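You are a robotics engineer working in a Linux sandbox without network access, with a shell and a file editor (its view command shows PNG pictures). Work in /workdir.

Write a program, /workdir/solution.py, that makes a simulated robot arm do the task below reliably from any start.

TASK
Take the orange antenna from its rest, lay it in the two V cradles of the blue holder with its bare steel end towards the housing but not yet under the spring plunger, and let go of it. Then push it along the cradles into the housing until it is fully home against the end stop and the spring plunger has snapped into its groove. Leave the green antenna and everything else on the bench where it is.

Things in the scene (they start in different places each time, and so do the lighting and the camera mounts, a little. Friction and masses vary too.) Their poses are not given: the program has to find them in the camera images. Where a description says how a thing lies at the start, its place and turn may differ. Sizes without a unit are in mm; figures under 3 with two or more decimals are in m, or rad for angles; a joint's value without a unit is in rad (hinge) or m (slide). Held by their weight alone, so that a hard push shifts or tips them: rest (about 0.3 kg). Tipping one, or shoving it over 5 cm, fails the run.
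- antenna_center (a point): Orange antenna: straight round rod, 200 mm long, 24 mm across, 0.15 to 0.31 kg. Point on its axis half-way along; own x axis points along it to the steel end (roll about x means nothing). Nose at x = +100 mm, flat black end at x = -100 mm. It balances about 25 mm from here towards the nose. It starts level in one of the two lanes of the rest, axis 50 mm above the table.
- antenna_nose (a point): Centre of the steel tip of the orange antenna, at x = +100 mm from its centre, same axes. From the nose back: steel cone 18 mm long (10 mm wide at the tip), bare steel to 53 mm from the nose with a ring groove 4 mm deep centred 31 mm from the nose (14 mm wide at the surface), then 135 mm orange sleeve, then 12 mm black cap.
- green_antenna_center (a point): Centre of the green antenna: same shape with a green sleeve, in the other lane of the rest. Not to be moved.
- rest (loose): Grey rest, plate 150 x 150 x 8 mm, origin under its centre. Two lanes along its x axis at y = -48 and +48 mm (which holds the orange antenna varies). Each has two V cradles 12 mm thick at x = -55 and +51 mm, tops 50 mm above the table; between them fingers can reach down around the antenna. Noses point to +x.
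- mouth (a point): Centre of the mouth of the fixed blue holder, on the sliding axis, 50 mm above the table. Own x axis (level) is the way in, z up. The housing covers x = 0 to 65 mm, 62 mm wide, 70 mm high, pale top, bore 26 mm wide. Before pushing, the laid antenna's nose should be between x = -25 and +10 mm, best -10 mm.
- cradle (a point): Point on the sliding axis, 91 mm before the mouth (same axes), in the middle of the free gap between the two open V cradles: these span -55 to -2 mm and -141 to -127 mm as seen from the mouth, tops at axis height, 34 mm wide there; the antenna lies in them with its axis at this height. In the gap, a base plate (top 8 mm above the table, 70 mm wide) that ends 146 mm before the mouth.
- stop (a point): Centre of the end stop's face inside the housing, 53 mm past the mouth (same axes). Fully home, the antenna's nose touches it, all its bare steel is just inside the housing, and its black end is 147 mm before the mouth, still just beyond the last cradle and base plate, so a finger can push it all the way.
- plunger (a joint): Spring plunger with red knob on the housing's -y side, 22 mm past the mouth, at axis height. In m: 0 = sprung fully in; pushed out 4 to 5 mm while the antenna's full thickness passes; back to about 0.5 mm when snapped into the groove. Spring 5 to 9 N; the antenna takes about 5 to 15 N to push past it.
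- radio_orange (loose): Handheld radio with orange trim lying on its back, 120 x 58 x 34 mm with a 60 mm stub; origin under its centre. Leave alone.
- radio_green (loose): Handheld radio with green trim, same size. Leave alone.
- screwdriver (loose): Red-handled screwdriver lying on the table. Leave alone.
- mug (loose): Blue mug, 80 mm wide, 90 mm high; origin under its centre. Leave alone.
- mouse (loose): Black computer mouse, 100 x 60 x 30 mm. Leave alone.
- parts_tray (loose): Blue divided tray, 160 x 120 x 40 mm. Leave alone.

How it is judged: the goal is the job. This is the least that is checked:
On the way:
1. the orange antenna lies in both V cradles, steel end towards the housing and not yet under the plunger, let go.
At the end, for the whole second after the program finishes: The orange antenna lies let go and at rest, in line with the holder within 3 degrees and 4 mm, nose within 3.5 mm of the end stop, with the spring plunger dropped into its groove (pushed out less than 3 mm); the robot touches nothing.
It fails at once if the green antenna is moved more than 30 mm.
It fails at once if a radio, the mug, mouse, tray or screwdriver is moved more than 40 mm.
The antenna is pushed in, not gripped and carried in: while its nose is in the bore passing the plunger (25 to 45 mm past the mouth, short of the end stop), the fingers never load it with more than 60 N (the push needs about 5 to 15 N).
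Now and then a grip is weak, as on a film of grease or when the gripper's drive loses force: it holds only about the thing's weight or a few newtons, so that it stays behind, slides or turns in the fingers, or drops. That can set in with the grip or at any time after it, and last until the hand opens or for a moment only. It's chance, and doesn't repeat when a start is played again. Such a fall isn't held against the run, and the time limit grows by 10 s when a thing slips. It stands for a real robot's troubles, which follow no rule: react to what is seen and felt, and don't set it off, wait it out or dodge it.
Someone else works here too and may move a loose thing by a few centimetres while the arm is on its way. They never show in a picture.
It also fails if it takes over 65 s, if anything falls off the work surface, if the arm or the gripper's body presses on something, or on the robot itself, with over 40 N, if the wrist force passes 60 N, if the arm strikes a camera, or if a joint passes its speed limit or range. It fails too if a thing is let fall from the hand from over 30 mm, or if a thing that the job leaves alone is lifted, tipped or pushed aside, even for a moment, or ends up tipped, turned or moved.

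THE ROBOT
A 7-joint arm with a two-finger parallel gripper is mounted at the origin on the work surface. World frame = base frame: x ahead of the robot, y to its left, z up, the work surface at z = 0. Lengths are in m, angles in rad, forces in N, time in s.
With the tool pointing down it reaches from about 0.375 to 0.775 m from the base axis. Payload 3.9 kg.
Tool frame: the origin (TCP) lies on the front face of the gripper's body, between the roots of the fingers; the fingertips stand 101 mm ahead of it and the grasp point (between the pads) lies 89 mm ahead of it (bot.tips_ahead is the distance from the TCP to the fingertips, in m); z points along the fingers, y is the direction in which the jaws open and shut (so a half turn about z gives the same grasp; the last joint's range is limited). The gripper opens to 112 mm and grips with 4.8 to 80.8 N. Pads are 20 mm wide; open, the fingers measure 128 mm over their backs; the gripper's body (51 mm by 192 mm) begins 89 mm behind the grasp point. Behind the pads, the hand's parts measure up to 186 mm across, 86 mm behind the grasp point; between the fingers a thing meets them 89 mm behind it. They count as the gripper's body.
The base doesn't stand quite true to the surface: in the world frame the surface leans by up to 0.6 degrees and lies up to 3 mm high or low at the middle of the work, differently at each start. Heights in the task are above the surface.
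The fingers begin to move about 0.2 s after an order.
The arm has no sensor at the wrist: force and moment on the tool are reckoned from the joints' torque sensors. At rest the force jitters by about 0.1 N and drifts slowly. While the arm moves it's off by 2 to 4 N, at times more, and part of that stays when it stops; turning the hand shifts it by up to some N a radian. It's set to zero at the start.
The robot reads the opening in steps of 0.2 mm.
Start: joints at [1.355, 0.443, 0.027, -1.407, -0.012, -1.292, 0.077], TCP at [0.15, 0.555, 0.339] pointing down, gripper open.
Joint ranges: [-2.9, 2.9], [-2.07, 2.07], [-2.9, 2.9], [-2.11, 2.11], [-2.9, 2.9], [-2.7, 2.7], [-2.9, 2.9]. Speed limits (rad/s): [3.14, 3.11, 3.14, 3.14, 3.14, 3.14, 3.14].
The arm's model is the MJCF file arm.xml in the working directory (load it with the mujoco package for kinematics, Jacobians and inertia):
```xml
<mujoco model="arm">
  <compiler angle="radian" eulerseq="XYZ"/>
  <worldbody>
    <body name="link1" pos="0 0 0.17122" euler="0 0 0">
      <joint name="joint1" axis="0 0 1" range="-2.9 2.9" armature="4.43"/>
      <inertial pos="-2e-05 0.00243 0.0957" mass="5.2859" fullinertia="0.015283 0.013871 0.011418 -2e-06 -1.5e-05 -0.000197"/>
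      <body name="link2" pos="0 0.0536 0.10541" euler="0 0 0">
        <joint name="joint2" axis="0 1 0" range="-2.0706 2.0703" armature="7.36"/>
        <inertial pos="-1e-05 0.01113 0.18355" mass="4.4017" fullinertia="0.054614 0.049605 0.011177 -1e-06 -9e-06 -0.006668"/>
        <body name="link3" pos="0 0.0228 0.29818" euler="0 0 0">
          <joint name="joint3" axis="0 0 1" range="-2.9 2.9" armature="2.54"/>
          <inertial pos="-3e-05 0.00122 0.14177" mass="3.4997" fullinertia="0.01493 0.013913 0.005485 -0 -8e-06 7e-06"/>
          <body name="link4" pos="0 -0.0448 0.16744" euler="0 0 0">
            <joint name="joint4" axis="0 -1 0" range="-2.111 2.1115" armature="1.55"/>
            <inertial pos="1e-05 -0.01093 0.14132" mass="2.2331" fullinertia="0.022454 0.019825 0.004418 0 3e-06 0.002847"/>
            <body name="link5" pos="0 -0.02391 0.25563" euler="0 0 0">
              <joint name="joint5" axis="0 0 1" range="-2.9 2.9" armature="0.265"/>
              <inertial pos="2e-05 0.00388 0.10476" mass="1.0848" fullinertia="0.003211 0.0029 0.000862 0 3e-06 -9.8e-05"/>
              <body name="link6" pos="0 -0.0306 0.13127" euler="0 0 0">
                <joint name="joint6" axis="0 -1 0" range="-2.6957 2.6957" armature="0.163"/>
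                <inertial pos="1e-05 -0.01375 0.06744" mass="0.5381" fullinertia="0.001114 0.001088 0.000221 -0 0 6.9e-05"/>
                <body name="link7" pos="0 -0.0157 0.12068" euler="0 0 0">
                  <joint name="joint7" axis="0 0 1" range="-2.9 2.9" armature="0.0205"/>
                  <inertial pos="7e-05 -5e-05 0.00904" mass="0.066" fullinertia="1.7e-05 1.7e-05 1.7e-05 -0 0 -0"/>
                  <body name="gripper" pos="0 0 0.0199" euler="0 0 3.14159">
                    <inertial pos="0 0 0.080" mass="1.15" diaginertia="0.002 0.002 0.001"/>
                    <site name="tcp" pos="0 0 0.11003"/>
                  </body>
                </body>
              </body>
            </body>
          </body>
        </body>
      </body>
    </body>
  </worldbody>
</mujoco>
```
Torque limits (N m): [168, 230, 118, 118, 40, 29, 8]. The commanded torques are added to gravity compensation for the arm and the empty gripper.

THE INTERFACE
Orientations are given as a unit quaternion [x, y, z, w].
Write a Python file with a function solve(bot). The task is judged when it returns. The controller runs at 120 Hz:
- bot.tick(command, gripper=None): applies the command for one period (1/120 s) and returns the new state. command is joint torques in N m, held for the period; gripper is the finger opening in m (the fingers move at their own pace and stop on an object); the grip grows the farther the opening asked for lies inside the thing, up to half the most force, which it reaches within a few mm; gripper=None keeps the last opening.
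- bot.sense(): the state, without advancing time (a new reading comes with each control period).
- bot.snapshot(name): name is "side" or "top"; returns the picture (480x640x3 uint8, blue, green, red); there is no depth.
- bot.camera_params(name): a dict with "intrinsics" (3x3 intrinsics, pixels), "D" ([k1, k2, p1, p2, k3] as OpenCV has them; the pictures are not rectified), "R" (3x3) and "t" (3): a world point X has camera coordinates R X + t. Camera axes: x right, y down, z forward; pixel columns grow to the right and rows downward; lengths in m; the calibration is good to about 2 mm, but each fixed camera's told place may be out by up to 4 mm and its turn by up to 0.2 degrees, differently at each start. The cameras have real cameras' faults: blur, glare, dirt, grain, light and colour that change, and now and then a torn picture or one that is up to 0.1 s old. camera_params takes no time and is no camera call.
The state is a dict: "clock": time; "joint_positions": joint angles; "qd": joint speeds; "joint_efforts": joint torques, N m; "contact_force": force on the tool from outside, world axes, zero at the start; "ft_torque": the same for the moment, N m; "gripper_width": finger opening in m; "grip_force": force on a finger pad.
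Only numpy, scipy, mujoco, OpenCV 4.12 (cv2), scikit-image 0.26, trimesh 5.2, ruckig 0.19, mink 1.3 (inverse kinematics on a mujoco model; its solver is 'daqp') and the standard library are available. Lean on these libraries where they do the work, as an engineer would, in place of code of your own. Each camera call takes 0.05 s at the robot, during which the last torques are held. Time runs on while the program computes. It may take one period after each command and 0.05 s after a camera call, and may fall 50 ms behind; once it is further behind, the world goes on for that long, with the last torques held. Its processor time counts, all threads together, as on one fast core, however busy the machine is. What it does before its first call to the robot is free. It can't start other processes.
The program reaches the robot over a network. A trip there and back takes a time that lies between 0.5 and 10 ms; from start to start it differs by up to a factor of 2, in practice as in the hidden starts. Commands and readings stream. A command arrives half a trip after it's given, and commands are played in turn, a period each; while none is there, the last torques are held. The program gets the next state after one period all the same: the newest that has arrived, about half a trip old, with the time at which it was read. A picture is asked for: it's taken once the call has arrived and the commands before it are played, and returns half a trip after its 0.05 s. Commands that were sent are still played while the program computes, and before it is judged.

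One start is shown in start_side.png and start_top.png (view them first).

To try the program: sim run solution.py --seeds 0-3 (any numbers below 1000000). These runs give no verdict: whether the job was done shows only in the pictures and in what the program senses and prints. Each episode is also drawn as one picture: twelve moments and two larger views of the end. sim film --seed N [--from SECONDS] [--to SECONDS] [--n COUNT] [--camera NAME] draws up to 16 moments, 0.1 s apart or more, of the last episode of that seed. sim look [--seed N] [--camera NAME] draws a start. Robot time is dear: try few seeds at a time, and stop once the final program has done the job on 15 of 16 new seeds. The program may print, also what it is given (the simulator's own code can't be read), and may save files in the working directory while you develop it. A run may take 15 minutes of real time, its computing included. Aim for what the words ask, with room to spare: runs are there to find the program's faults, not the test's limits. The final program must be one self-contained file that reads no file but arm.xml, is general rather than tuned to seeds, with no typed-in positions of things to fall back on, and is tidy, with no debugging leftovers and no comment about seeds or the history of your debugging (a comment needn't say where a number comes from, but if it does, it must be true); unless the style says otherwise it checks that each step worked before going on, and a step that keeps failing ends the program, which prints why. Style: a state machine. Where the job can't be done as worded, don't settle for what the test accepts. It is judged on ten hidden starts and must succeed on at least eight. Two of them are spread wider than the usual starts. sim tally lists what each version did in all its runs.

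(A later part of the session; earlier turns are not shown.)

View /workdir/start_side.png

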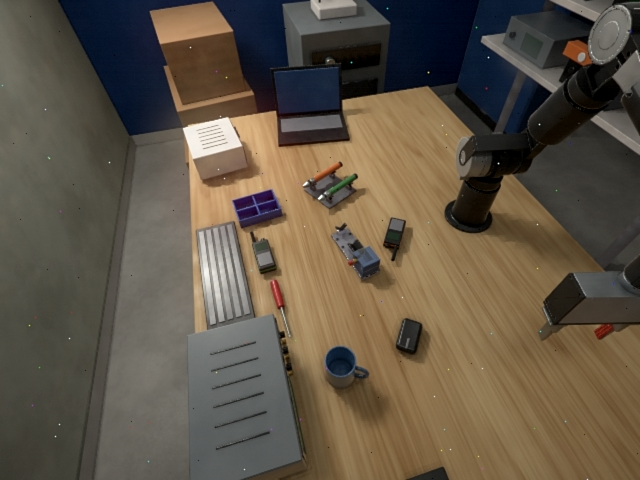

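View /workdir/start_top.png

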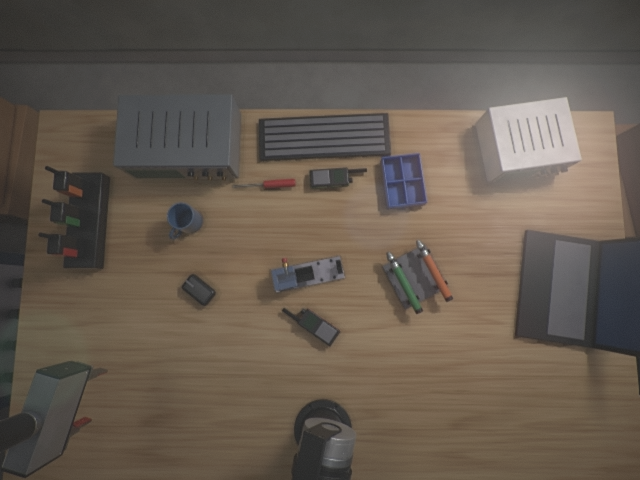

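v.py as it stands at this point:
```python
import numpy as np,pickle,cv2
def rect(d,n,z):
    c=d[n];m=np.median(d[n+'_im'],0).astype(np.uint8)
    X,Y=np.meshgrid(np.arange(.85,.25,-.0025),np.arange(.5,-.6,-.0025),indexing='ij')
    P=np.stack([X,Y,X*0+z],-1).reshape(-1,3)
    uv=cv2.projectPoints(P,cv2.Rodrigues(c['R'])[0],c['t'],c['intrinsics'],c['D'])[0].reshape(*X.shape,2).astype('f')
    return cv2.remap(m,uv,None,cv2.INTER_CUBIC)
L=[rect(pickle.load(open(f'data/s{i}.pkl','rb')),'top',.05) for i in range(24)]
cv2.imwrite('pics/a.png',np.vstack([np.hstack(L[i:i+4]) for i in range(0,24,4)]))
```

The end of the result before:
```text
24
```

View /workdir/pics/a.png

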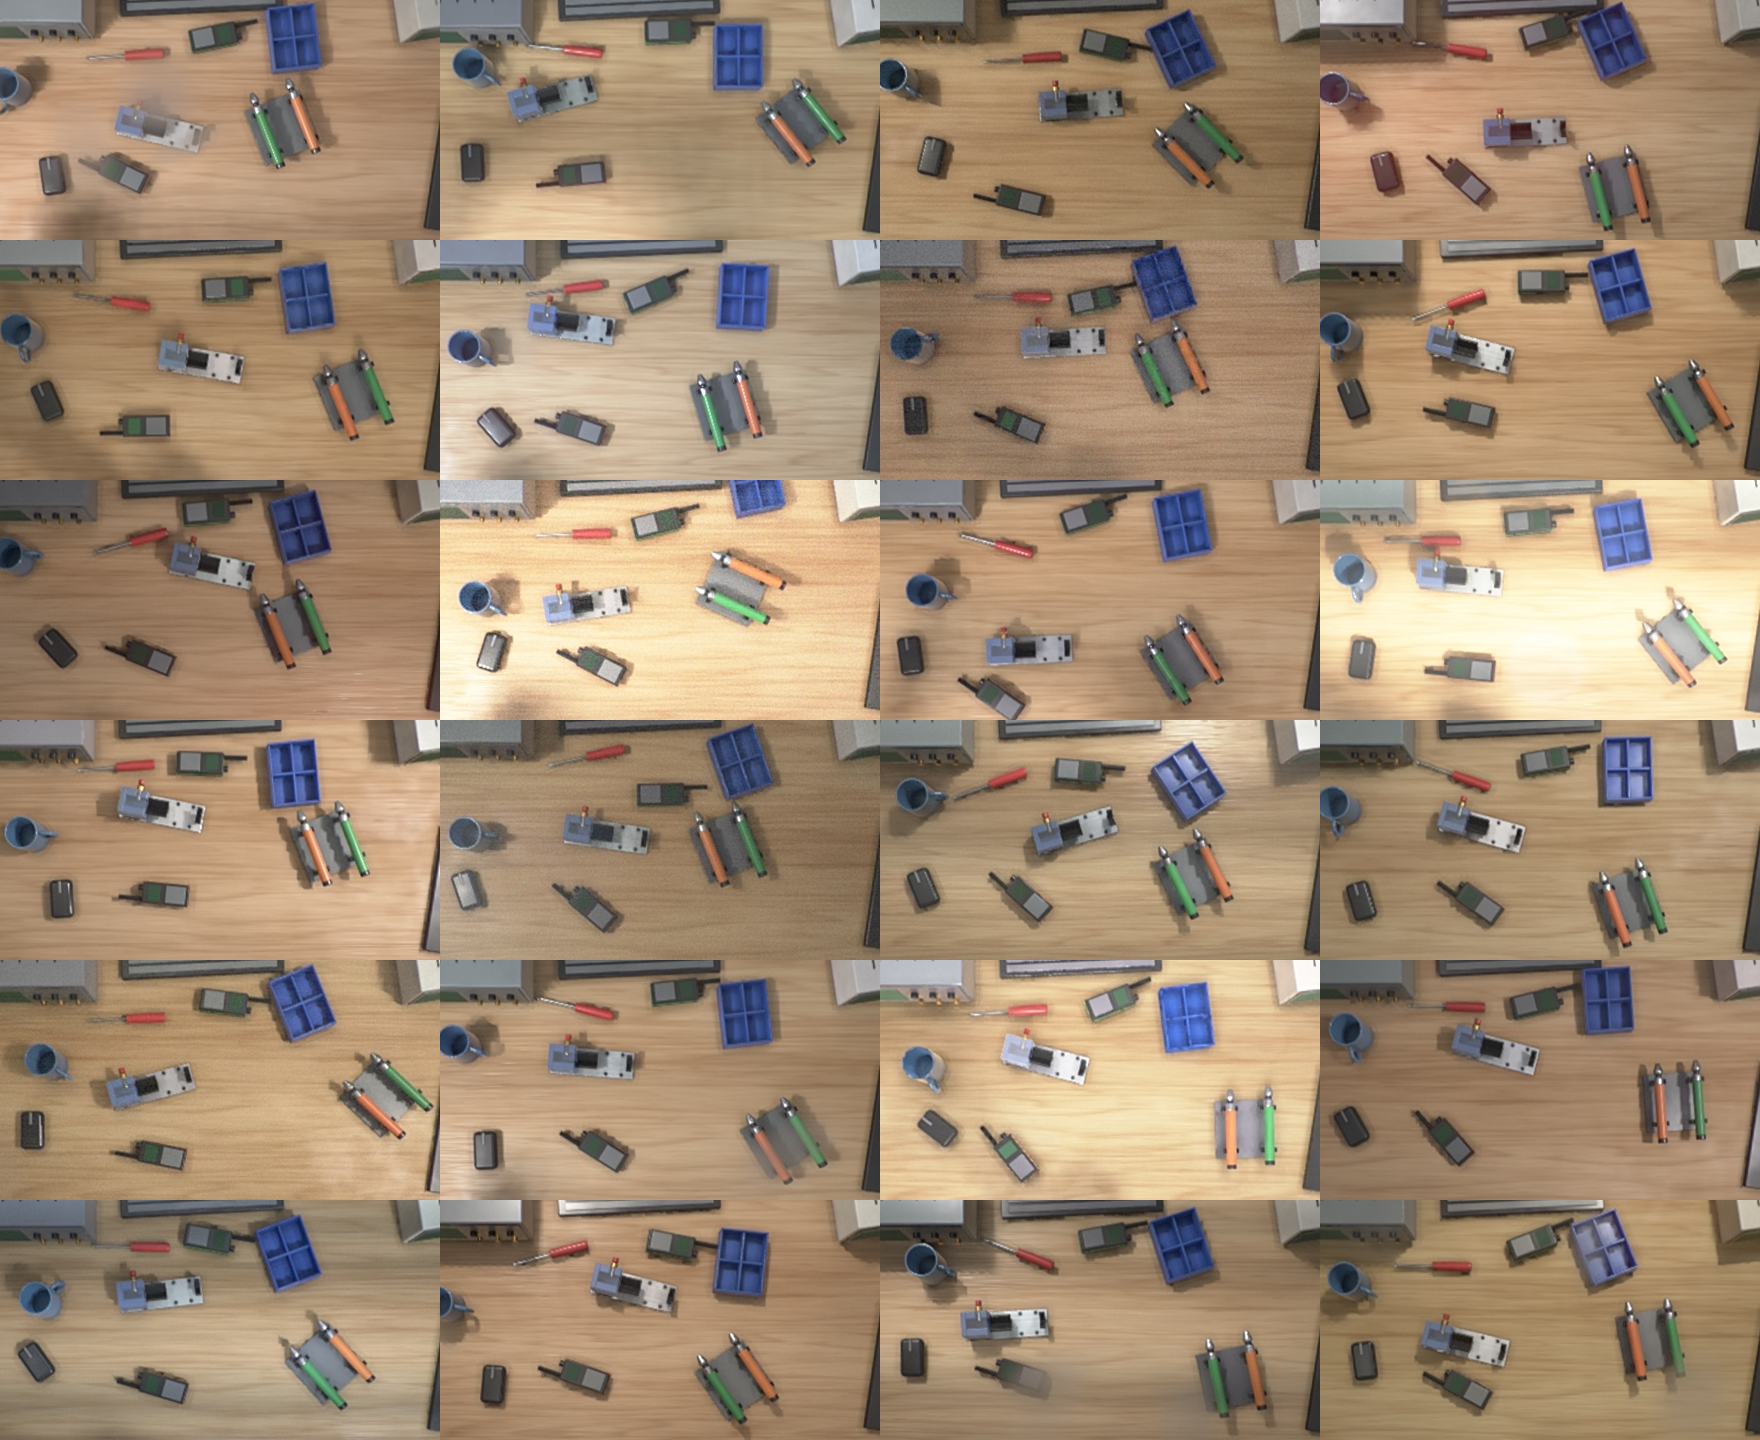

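```bash
cd /workdir; cat > p0_head.py <<'E'
"""Lay the orange antenna in the holder's V cradles, let go, and push it home.

Both parts are found by fitting their known shapes to the two camera pictures.
A state machine (class Job) runs the steps and checks each one by sight or feel.
Units: m, rad, N, s.
"""
from collections import deque
from dataclasses import dataclass
from itertools import product

import cv2
import mink
import mujoco
import numpy as np
import ruckig
from scipy.spatial.transform import Rotation

cv2.setNumThreads(1)

MM = 1e-3
DT = 1 / 120
UP = np.array([0.0, 0.0, 1.0])

# The parts.
RADIUS = 12 * MM
HALF_LENGTH = 100 * MM
AXIS_HEIGHT = 50 * MM      # of an antenna in the rest or in the holder
STOP_X = 53 * MM           # end stop, from the mouth
GAP_X = (-127 * MM, -55 * MM)  # free gap between the holder's cradles, from the mouth

E
cat > p1_vis.py <<'E'

# --------------------------------------------------------------------------- geometry

def wrap(angle):
    return (angle + np.pi) % (2 * np.pi) - np.pi


@dataclass
class Pose:
    """A place, a heading and an upward pitch of the own x axis."""
    p: np.ndarray
    yaw: float
    pitch: float = 0.0

    @staticmethod
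    def of(vector):
        return Pose(np.array(vector[:3]), vector[3], vector[4])

    @property
    def vector(self):
        return np.array([*self.p, self.yaw, self.pitch])

    @property
    def R(self):
        return Rotation.from_euler("ZY", [self.yaw, -self.pitch]).as_matrix()

    def world(self, local):
        return np.asarray(local) @ self.R.T + self.p

    def local(self, world):
        return (np.asarray(world) - self.p) @ self.R

    def moved(self, offset):
        return Pose(self.p + offset, self.yaw, self.pitch)

    def at_height(self, z):
        return self.moved((z - self.p[2]) * UP)


def box(xs, ys, zs):
    """Corners of a box or a flat rectangle given in mm."""
    return np.array(list(product(xs, ys, zs))) * MM


def rod(x0, x1, r0=12, r1=12):
    """Rim points of a cylinder or cone along x, given in mm."""
    angles = np.linspace(0, 2 * np.pi, 16, endpoint=False)
    return np.array([(x, r * np.cos(a), r * np.sin(a))
                     for x, r in ((x0, r0), (x1, r1)) for a in angles]) * MM


# ----------------------------------------------------------------------------- vision

CELL = 4 * MM  # of the bird's-eye maps used for searching
OPPONENT = np.array([[0, -1, 1], [-1, 1, 0], [0.12, 0.12, 0.12]], np.float32)
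WOOD, DARK, STEEL = (105, 140, 175), (45, 45, 48), (140, 140, 142)


def log_colour(bgr):
    """Red-green, green-blue and brightness, with contrasts that hardly depend on exposure."""
    return np.log(np.asarray(bgr, np.float32) + 12) @ OPPONENT.T


class Shape:
    """Convex parts, hindmost first, each with a rough colour for the search template."""

    def __init__(self, parts):
        self.points = np.vstack([points for points, _ in parts])
        self.splits = np.cumsum([len(points) for points, _ in parts])[:-1]
        self.corner = self.points.min(0)[:2] - 3 * CELL
        size = np.ceil((self.points.max(0)[:2] - self.corner) / CELL).astype(int) + 4
        fine = np.full((size[1] * 4, size[0] * 4, 3), WOOD, np.uint8)
        for points, colour in parts:
            outline = np.round((points[:, :2] - self.corner) / CELL * 4 + 1.5).astype(np.int32)
            cv2.fillConvexPoly(fine, cv2.convexHull(outline), colour)
        self.template = log_colour(cv2.resize(fine, tuple(size), interpolation=cv2.INTER_AREA))


def antenna_shape(sleeve_colour):
    return Shape([(rod(-100, -88), DARK), (rod(-88, 47), sleeve_colour), (rod(47, 62), STEEL),
                  (rod(62, 76, 9, 9), STEEL), (np.vstack([rod(76, 82), rod(82, 100, 12, 5)]), STEEL)])


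def plunger_part(y0, y1, radius):
    return rod(y0, y1, radius, radius)[:, [1, 0, 2]] + [22 * MM, 0, 0]


ORANGE = antenna_shape((55, 110, 205))
GREEN = antenna_shape((60, 135, 60))
HOLDER = Shape([
    (box((-146, 69), (-35, 35), (-50, -42)), STEEL),
    (box((-146, 69), (-35, 35), (-42,)), STEEL),
    *[(box((x - 4, x + 4), (y - 4, y + 4), (-41,)), DARK) for x in (-114, -74) for y in (-26, 26)],
    *[(np.vstack([box(xs, (0,), (-17, -25)), box(xs, (17 * side,), (0,)), box(xs, (21 * side,), (-4,))]), DARK)
      for xs in ((-141, -127), (-55, -2)) for side in (-1, 1)],
    (plunger_part(-46, -31, 7), (70, 130, 170)),
    (plunger_part(-59, -48, 8), (55, 55, 180)),
    (box((0, 65), (-31, 31), (-42, 20)), (150, 115, 100)),
    (box((0, 65), (-31, 31), (20,)), (150, 115, 100)),
    (box((0, 53), (-13, 13), (16,)), (120, 105, 100)),
])


def edges(layers):
    """Horizontal and vertical differences of a stack of layers, one row a layer."""
    here = layers[:, :-1, :-1]
    both = np.stack([layers[:, :-1, 1:] - here, layers[:, 1:, :-1] - here], 1)
    return both.reshape(len(layers), -1)


class Camera:
    def __init__(self, bot, name):
        params = bot.camera_params(name)
        self.name = name
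        self.K, self.D, self.R, self.t = (np.array(params[k], float) for k in ("intrinsics", "D", "R", "t"))
        self.shift = np.zeros(2)  # pixels; makes up for the error of the told mounting
        self.image = None
        self.clear = None         # 1 where the arm does not block the view

    def project(self, points):
        X = points @ self.R.T + self.t
        depth = np.maximum(X[..., 2], 0.05)
        x, y = X[..., 0] / depth, X[..., 1] / depth
        k1, k2, p1, p2, k3 = self.D
        r2 = np.minimum(x * x + y * y, 1.5)
        radial = 1 + r2 * (k1 + r2 * (k2 + r2 * k3))
        bent = np.stack([x * radial + 2 * p1 * x * y + p2 * (r2 + 2 * x * x),
                         y * radial + 2 * p2 * x * y + p1 * (r2 + 2 * y * y)], -1)
        return bent * np.diag(self.K)[:2] + self.K[:2, 2] + self.shift

    def load(self, frames, blockers):
        """Keep the median of three frames, which drops a torn one, and mask the blocking solids."""
        a, b, c = frames
        self.image = np.maximum(np.minimum(a, b), np.minimum(np.maximum(a, b), c))
        self.clear = np.ones(a.shape[:2], np.uint8)
        for solid in blockers:
            cv2.fillConvexPoly(self.clear, cv2.convexHull(np.round(self.project(solid)).astype(np.int32)), 0)

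    def birds_eye(self, grid):
        """Colour at the given world points, relative to the bench; 0 where they can't be seen."""
        uv = self.project(grid).astype(np.float32)
        colour = log_colour(cv2.remap(self.image, uv, None, cv2.INTER_LINEAR))
        seen = cv2.remap(self.clear, uv, None, cv2.INTER_NEAREST) > 0
        if not seen.any():
            return np.zeros_like(colour)
        return (colour - np.median(colour[seen][::7], 0)) * seen[..., None]


def search(cameras, shape, centre, reach, yaws):
    """Best template match for a level shape within reach of centre: (correlation, pose)."""
    n = int((reach + np.linalg.norm(shape.corner)) / CELL)
    steps = np.arange(-n, n + 1) * CELL
    grid = centre + np.stack(np.meshgrid(steps, steps, [0.0]), -1)[:, :, 0]
    view = np.mean([camera.birds_eye(grid) for camera in cameras], 0)
    template = shape.template - shape.template.mean((0, 1))
    rows, cols = template.shape[:2]
    energy = np.sum(template ** 2)
    best = (-1.0, None)
    for yaw in yaws:
        turned = cv2.warpAffine(view, cv2.getRotationMatrix2D((n, n), np.degrees(yaw), 1), view.shape[:2])
        match = cv2.matchTemplate(turned, template, cv2.TM_CCORR)
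        mean, square = (cv2.blur(image, (cols, rows), anchor=(0, 0)) for image in (turned, turned * turned))
        spread = cv2.transform(square - mean * mean, np.ones((1, 3)))[:1 - rows, :1 - cols] * rows * cols
        match /= np.sqrt(energy * (spread + 0.1 * energy))  # the extra term keeps faint grain from matching
        _, score, _, cell = cv2.minMaxLoc(match)
        if score > best[0]:
            origin = (np.array(cell) - n) * CELL - shape.corner
            best = (score, Pose(Pose(centre, yaw).world([*origin, 0]), yaw))
    return best


class Patch:
    """The piece of one picture around a shape, compared edge for edge with a drawing of the shape."""

    def __init__(self, camera, shape, pose, blur):
        self.camera, self.shape = camera, shape
        self.softness = np.float32(1.2 * np.hypot(blur, 0.7))
        uv = camera.project(pose.world(shape.points))
        size = np.array(camera.clear.shape[::-1])
        low = np.clip(uv.min(0) - 7, 0, size - 8).astype(int)
        high = np.clip(uv.max(0) + 8, low + 8, size).astype(int)
        window = np.s_[low[1]:high[1], low[0]:high[0]]
        v, u = np.mgrid[window]
        self.size = u.shape
        self.pixels = np.stack([u.ravel(), v.ravel(), np.ones(u.size)]).astype(np.float32)
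        colour = cv2.GaussianBlur(camera.image[window].astype(np.float32) @ OPPONENT.T, (0, 0), blur)
        self.target = edges(colour.transpose(2, 0, 1))
        outline = np.abs(self.draw(uv)).sum(0).reshape(2, -1).sum(0) > 0.01
        seen = outline & (camera.clear[window][:-1, :-1].ravel() > 0)
        self.seen_share = seen.sum() / max(outline.sum(), 1)
        self.used = np.flatnonzero(np.tile(seen, 2))
        self.target = self.target[:, self.used]

    def draw(self, uv):
        layers, free = [], 1.0
        for part in reversed(np.split(uv.astype(np.float32), self.shape.splits)):
            hull = cv2.convexHull(part)[:, 0]
            side = np.roll(hull, -1, 0) - hull
            normal = side[:, ::-1] * np.float32([1, -1]) / (np.linalg.norm(side, axis=1)[:, None] + 1e-9)
            distance = (np.c_[normal, -(normal * hull).sum(1)] @ self.pixels).max(0)
            layers.append(free * (0.5 - 0.5 * np.tanh(distance / self.softness)))
            free = free - layers[-1]
        return edges(np.reshape(layers, (-1, *self.size)))

    def residual(self, pose, shift=0.0):
        """What is left of the picture's edges once each part has been given its best colour."""
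        drawn = self.draw(self.camera.project(pose.world(self.shape.points)) + shift)[:, self.used]
        colours = np.linalg.solve(drawn @ drawn.T + 0.01 * np.eye(len(drawn)), drawn @ self.target.T)
        return (colours.T @ drawn - self.target).ravel()


@dataclass
class Fit:
    pose: Pose
    shifts: np.ndarray  # further pixel shift of each camera
    quality: float      # share of the edges along the shape that it explains, in the better picture


def fit(cameras, shape, start, sigma, shift_sigma, prior=None):
    """Refine a pose in all pictures at once by Gauss-Newton, from blurred to sharp.

    sigma says how far x, y, z, yaw and pitch may be from the prior (by default the start),
    shift_sigma how many pixels each camera may be out.
    """
    mean = np.r_[(prior or start).vector, np.zeros(2 * len(cameras))]
    weight = np.r_[sigma, np.full(2 * len(cameras), shift_sigma)] ** -2.0
    x = np.r_[start.vector, mean[5:]]
    probes = np.array([0.2 * MM] * 3 + [0.002] * 2 + [0.06] * 2)
    quality = 0.0
    for blur in (2.0, 0.7):
        patches = [Patch(camera, shape, Pose.of(x), blur) for camera in cameras]
        for _ in range(8):
            H, g, quality = np.diag(weight), weight * (x - mean), 0.0
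            for i, patch in enumerate(patches):
                if patch.seen_share < 0.15:
                    continue
                own = np.r_[0:5, 5 + 2 * i, 6 + 2 * i]
                r, *others = (patch.residual(Pose.of(y), y[5:]) for y in (x[own], *(x[own] + np.diag(probes))))
                J = (np.array(others) - r) / probes[:, None]
                variance = 25 * np.mean(r ** 2) + 1e-6  # neighbouring pixels' errors are not independent
                H[np.ix_(own, own)] += J @ J.T / variance
                g[own] += J @ r / variance
                quality = max(quality, 1 - (r @ r + 1e-6) / (np.sum(patch.target ** 2) + 1e-6))
            step = np.linalg.solve(H, g)
            x -= 1.3 * step
            if np.all(np.abs(step[:5]) < probes[:5] * blur):
                break
    return Fit(Pose.of(x), x[5:].reshape(-1, 2), quality)

E
cat > tv.py <<'E'
exec(open('p0_head.py').read()+open('p1_vis.py').read())
import pickle,time,sys
class B:
    def __init__(s,d): s.d=d
    def camera_params(s,n): return s.d[n]
def over(c,shape,pose,S=6,W=45):
    uv=c.project(pose.world(shape.points)); m=((uv.min(0)+uv.max(0))/2).astype(int)-W
    im=cv2.resize(cv2.getRectSubPix(c.image,(2*W,2*W),tuple(m+W-.5)),None,fx=S,fy=S,interpolation=cv2.INTER_CUBIC)
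    for p in np.split((uv-m+.5)*S-.5,shape.splits): cv2.polylines(im,[cv2.convexHull(p.round().astype(np.int32))],True,(0,255,255),1)
    return im
if __name__=='__main__':
  np.set_printoptions(precision=1,suppress=True,linewidth=200)
  T=[];acc={}
  for i in range(24):
    d=pickle.load(open(f'data/s{i}.pkl','rb'));cs=[Camera(B(d),n) for n in('top','side')]
    for c in cs:c.load(d[c.name+'_im'][:3],[])
    out=f'{i:2d}';row=[]
    for sh in (HOLDER,ORANGE,GREEN):
        t=time.process_time();s,p=search(cs,sh,np.array([.5,0,.05]),.5,np.radians(np.arange(0,360,10)));t1=time.process_time()
        f=fit(cs,sh,p,[.03,.03,.002,.2,.004],1.1) if sh is HOLDER else fit(cs,sh,p,[.03,.03,.02,.2,.2],.3)
        t2=time.process_time()
        if sh is HOLDER:
            for c,s_ in zip(cs,f.shifts):c.shift=s_
            for z in(-42,0,20):
                g=np.stack(np.meshgrid(np.arange(-170,90,.25),np.arange(-70,50,.25),[z]),-1)[:,:,0]*MM
                acc.setdefault(z,[]).append(cv2.remap(cs[0].image,cs[0].project(f.pose.world(g)).astype('f'),None,cv2.INTER_CUBIC))
        y=[np.degrees(fit([c],sh,f.pose,[.03,.03,.0002,.2,.0004],.1).pose.yaw) for c in cs]
        out+=f' | {s:.2f} q{f.quality:.2f} {f.pose.p*1e3} {np.degrees(f.pose.yaw):.1f} '+(f'dy{y[0]-y[1]:.1f} {f.shifts.ravel()}' if sh is HOLDER else f'p{np.degrees(f.pose.pitch):.1f}')+(f' t{t1-t:.2f} {t2-t1:.2f}' if i<2 else '')
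        if sh is not GREEN: row+=[over(c,sh,f.pose,5) for c in cs]
    print(out);T.append(np.hstack(row))
  cv2.imwrite('pics/a.png',np.vstack([T[i] for i in(0,2,6,11)]))
  A=[]
  for z in acc:
    a=np.mean(acc[z],0).astype(np.uint8);a[::40,::4]=255;a[::4,::40]=255;A.append(a)
  cv2.imwrite('pics/b.png',np.vstack(A))
E
OMP_NUM_THREADS=1 OPENBLAS_NUM_THREADS=1 python tv.py
```

View /workdir/pics/a.png

View /workdir/pics/b.png

```text
 0 | 0.75 q0.66 [565.6 150.9  53.2] 78.0 dy-0.4 [ 3.4  9.1  9.5 -4.5] t0.46 0.29 | 0.68 q0.67 [ 594.5 -242.4   44.9] 22.3 p1.8 t0.40 0.08 | 0.72 q0.69 [ 556.6 -152.8   49.1] 22.2 p1.9 t0.41 0.08
 1 | 0.77 q0.72 [636.1 266.2  50.5] 106.4 dy0.3 [ 2.8 10.1  7.5 -5.7] t0.47 0.32 | 0.67 q0.74 [ 555.3 -359.3   41.2] 39.0 p1.5 t0.41 0.12 | 0.69 q0.69 [ 609.7 -436.2   45. ] 39.6 p2.4 t0.39 0.05
 2 | 0.77 q0.67 [615.8  50.2  52.4] 96.1 dy0.6 [ 4.5  8.1  6.5 -2.9] | 0.69 q0.68 [ 487.6 -241.7   46.9] 44.6 p1.8 | 0.73 q0.69 [ 550.4 -315.9   44.9] 44.6 p1.1
 3 | 0.74 q0.76 [553.7  40.1  51.6] 93.7 dy0.4 [ 4.4 10.6  8.7 -3.7] | 0.71 q0.66 [ 427.6 -274.7   48.9] 14.9 p1.6 | 0.74 q0.73 [ 408.4 -179.2   52.5] 15.2 p2.5
 4 | 0.81 q0.77 [582.4  48.2  51.7] 81.0 dy-0.2 [ 4.   8.8  6.7 -5.4] | 0.62 q0.76 [ 475.8 -335.    49.6] 23.0 p2.4 | 0.69 q0.70 [ 514.7 -423.9   47. ] 22.6 p1.0
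 5 | 0.79 q0.67 [678.9 219.7  48.8] 83.8 dy-0.5 [ 2.9  9.5  9.4 -4.4] | 0.64 q0.68 [ 483.8 -256.7   45. ] 17.2 p2.0 | 0.67 q0.73 [ 454.4 -168.3   41.5] 17.2 p1.3
 6 | 0.77 q0.69 [626.7  92.7  53.1] 93.8 dy-0.0 [ 4.   9.   7.5 -3.4] | 0.64 q0.65 [ 590.  -257.6   51.5] 25.7 p2.0 | 0.67 q0.72 [ 556.1 -166.9   54.2] 25.5 p2.2
 7 | 0.78 q0.71 [618.4 172.3  50.3] 76.9 dy-0.6 [ 2.4  9.9  9.3 -4.4] | 0.67 q0.59 [ 496.6 -465.1   52.1] 30.3 p0.6 | 0.72 q0.70 [ 457.6 -380.5   45.7] 31.6 p3.9
 8 | 0.75 q0.70 [673.3  16.2  49.6] 78.7 dy-0.5 [ 3.1  8.7  7.4 -4.1] | 0.66 q0.71 [ 503.2 -178.8   54.3] 23.1 p3.1 | 0.70 q0.69 [ 539.7 -268.7   51.6] 22.6 p1.0
 9 | 0.75 q0.67 [561.4 185.3  49.6] 100.2 dy0.3 [ 4.1  8.3  7.9 -3.3] | 0.65 q0.64 [ 657.  -256.7   42.2] 66.0 p0.9 | 0.75 q0.77 [ 570.1 -215.6   45.2] 66.3 p1.6
10 | 0.74 q0.74 [449.  179.5  49.6] 93.3 dy0.3 [ 3.8  8.2  7.  -3.8] | 0.67 q0.70 [ 456.7 -283.5   42.5] 32.7 p0.9 | 0.71 q0.65 [ 405.  -202.1   46. ] 32.7 p1.1
11 | 0.71 q0.59 [638.5 197.6  48.9] 85.5 dy0.3 [ 2.3  7.7  4.5 -3. ] | 0.56 q0.58 [ 440.7 -362.5   51.4] 40.3 p5.4 | 0.68 q0.70 [ 498.5 -435.9   55.3] 40.1 p3.5
12 | 0.75 q0.64 [665.8 146.   49.3] 80.0 dy-0.5 [ 3.4  9.1  6.9 -5.2] | 0.68 q0.60 [ 563.4 -274.1   47.4] 22.4 p1.6 | 0.73 q0.63 [ 587.5 -367.9   47.4] 22.4 p1.7
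13 | 0.81 q0.68 [598.  132.1  52.6] 83.0 dy-0.2 [ 3.1  8.3  9.3 -5.3] | 0.70 q0.73 [ 559.3 -164.    49.8] 22.6 p2.2 | 0.72 q0.66 [ 583.5 -259.1   46.7] 22.4 p0.8
14 | 0.74 q0.72 [600.6  59.9  53.2] 107.3 dy0.8 [ 2.6 11.   7.4 -3.6] | 0.66 q0.66 [ 525.9 -319.    51.6] 26.7 p1.2 | 0.73 q0.72 [ 482.7 -231.4   57.1] 27.1 p3.3
15 | 0.76 q0.68 [622.4 140.5  48.6] 75.2 dy-0.6 [ 1.7  8.5  8.3 -2.7] | 0.70 q0.69 [ 408.9 -229.8   45.8] 20.3 p2.2 | 0.74 q0.62 [ 442.3 -320.3   43.4] 20.0 p1.4
16 | 0.72 q0.70 [561.1 174.8  50.8] 106.0 dy0.5 [ 4.6 10.4  6.3 -5.6] | 0.59 q0.69 [ 512.7 -419.1   49.3] 47.5 p1.4 | 0.65 q0.61 [ 582.4 -491.7   41.3] 46.7 p-1.2
17 | 0.79 q0.70 [636.2 168.1  51.4] 86.6 dy-0.2 [ 1.9 10.9  8.3 -5.8] | 0.65 q0.65 [ 417.3 -314.    39.8] 32.2 p1.8 | 0.68 q0.69 [ 458.3 -402.8   37.7] 31.8 p0.1
18 | 0.78 q0.72 [645.  134.3  50.9] 76.8 dy-0.8 [ 2.7  9.7  9.  -3.7] | 0.64 q0.72 [ 462.6 -368.9   45.1] 2.2 p1.9 | 0.70 q0.77 [ 471.4 -461.6   48.3] 2.5 p2.3
19 | 0.73 q0.67 [664.5 107.9  47.9] 75.9 dy-0.0 [ 2.7  8.   7.  -4.5] | 0.54 q0.63 [ 522.  -344.2   40.3] 5.3 p2.7 | 0.53 q0.58 [ 530.9 -441.5   37.5] 5.4 p2.6
20 | 0.76 q0.72 [648.1 153.2  51.3] 97.9 dy0.0 [ 4.3 10.   7.6 -5.5] | 0.59 q0.64 [ 507.4 -347.2   51.9] 43.5 p4.6 | 0.70 q0.72 [ 439.9 -277.3   53.8] 43.0 p3.5
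21 | 0.78 q0.71 [666.7  63.7  53.7] 76.7 dy-0.9 [ 3.6  7.8  8.4 -3.8] | 0.67 q0.66 [ 462.7 -268.3   52.9] 34.7 p1.1 | 0.70 q0.65 [ 407.9 -187.8   58.9] 34.8 p2.1
22 | 0.78 q0.72 [573.8 233.6  49.1] 94.9 dy-0.1 [ 1.5 10.7 10.4 -3.4] | 0.72 q0.64 [ 459.4 -428.    52.2] 12.3 p0.9 | 0.70 q0.65 [ 441.9 -335.    50.1] 13.0 p2.3
23 | 0.79 q0.76 [535.8 186.3  51.8] 77.5 dy-0.7 [ 3.2 11.2  9.4 -5.7] | 0.70 q0.71 [ 538.9 -275.5   48.9] 11.5 p1.5 | 0.72 q0.64 [ 547.9 -374.8   43.7] 11.5 p1.0
```

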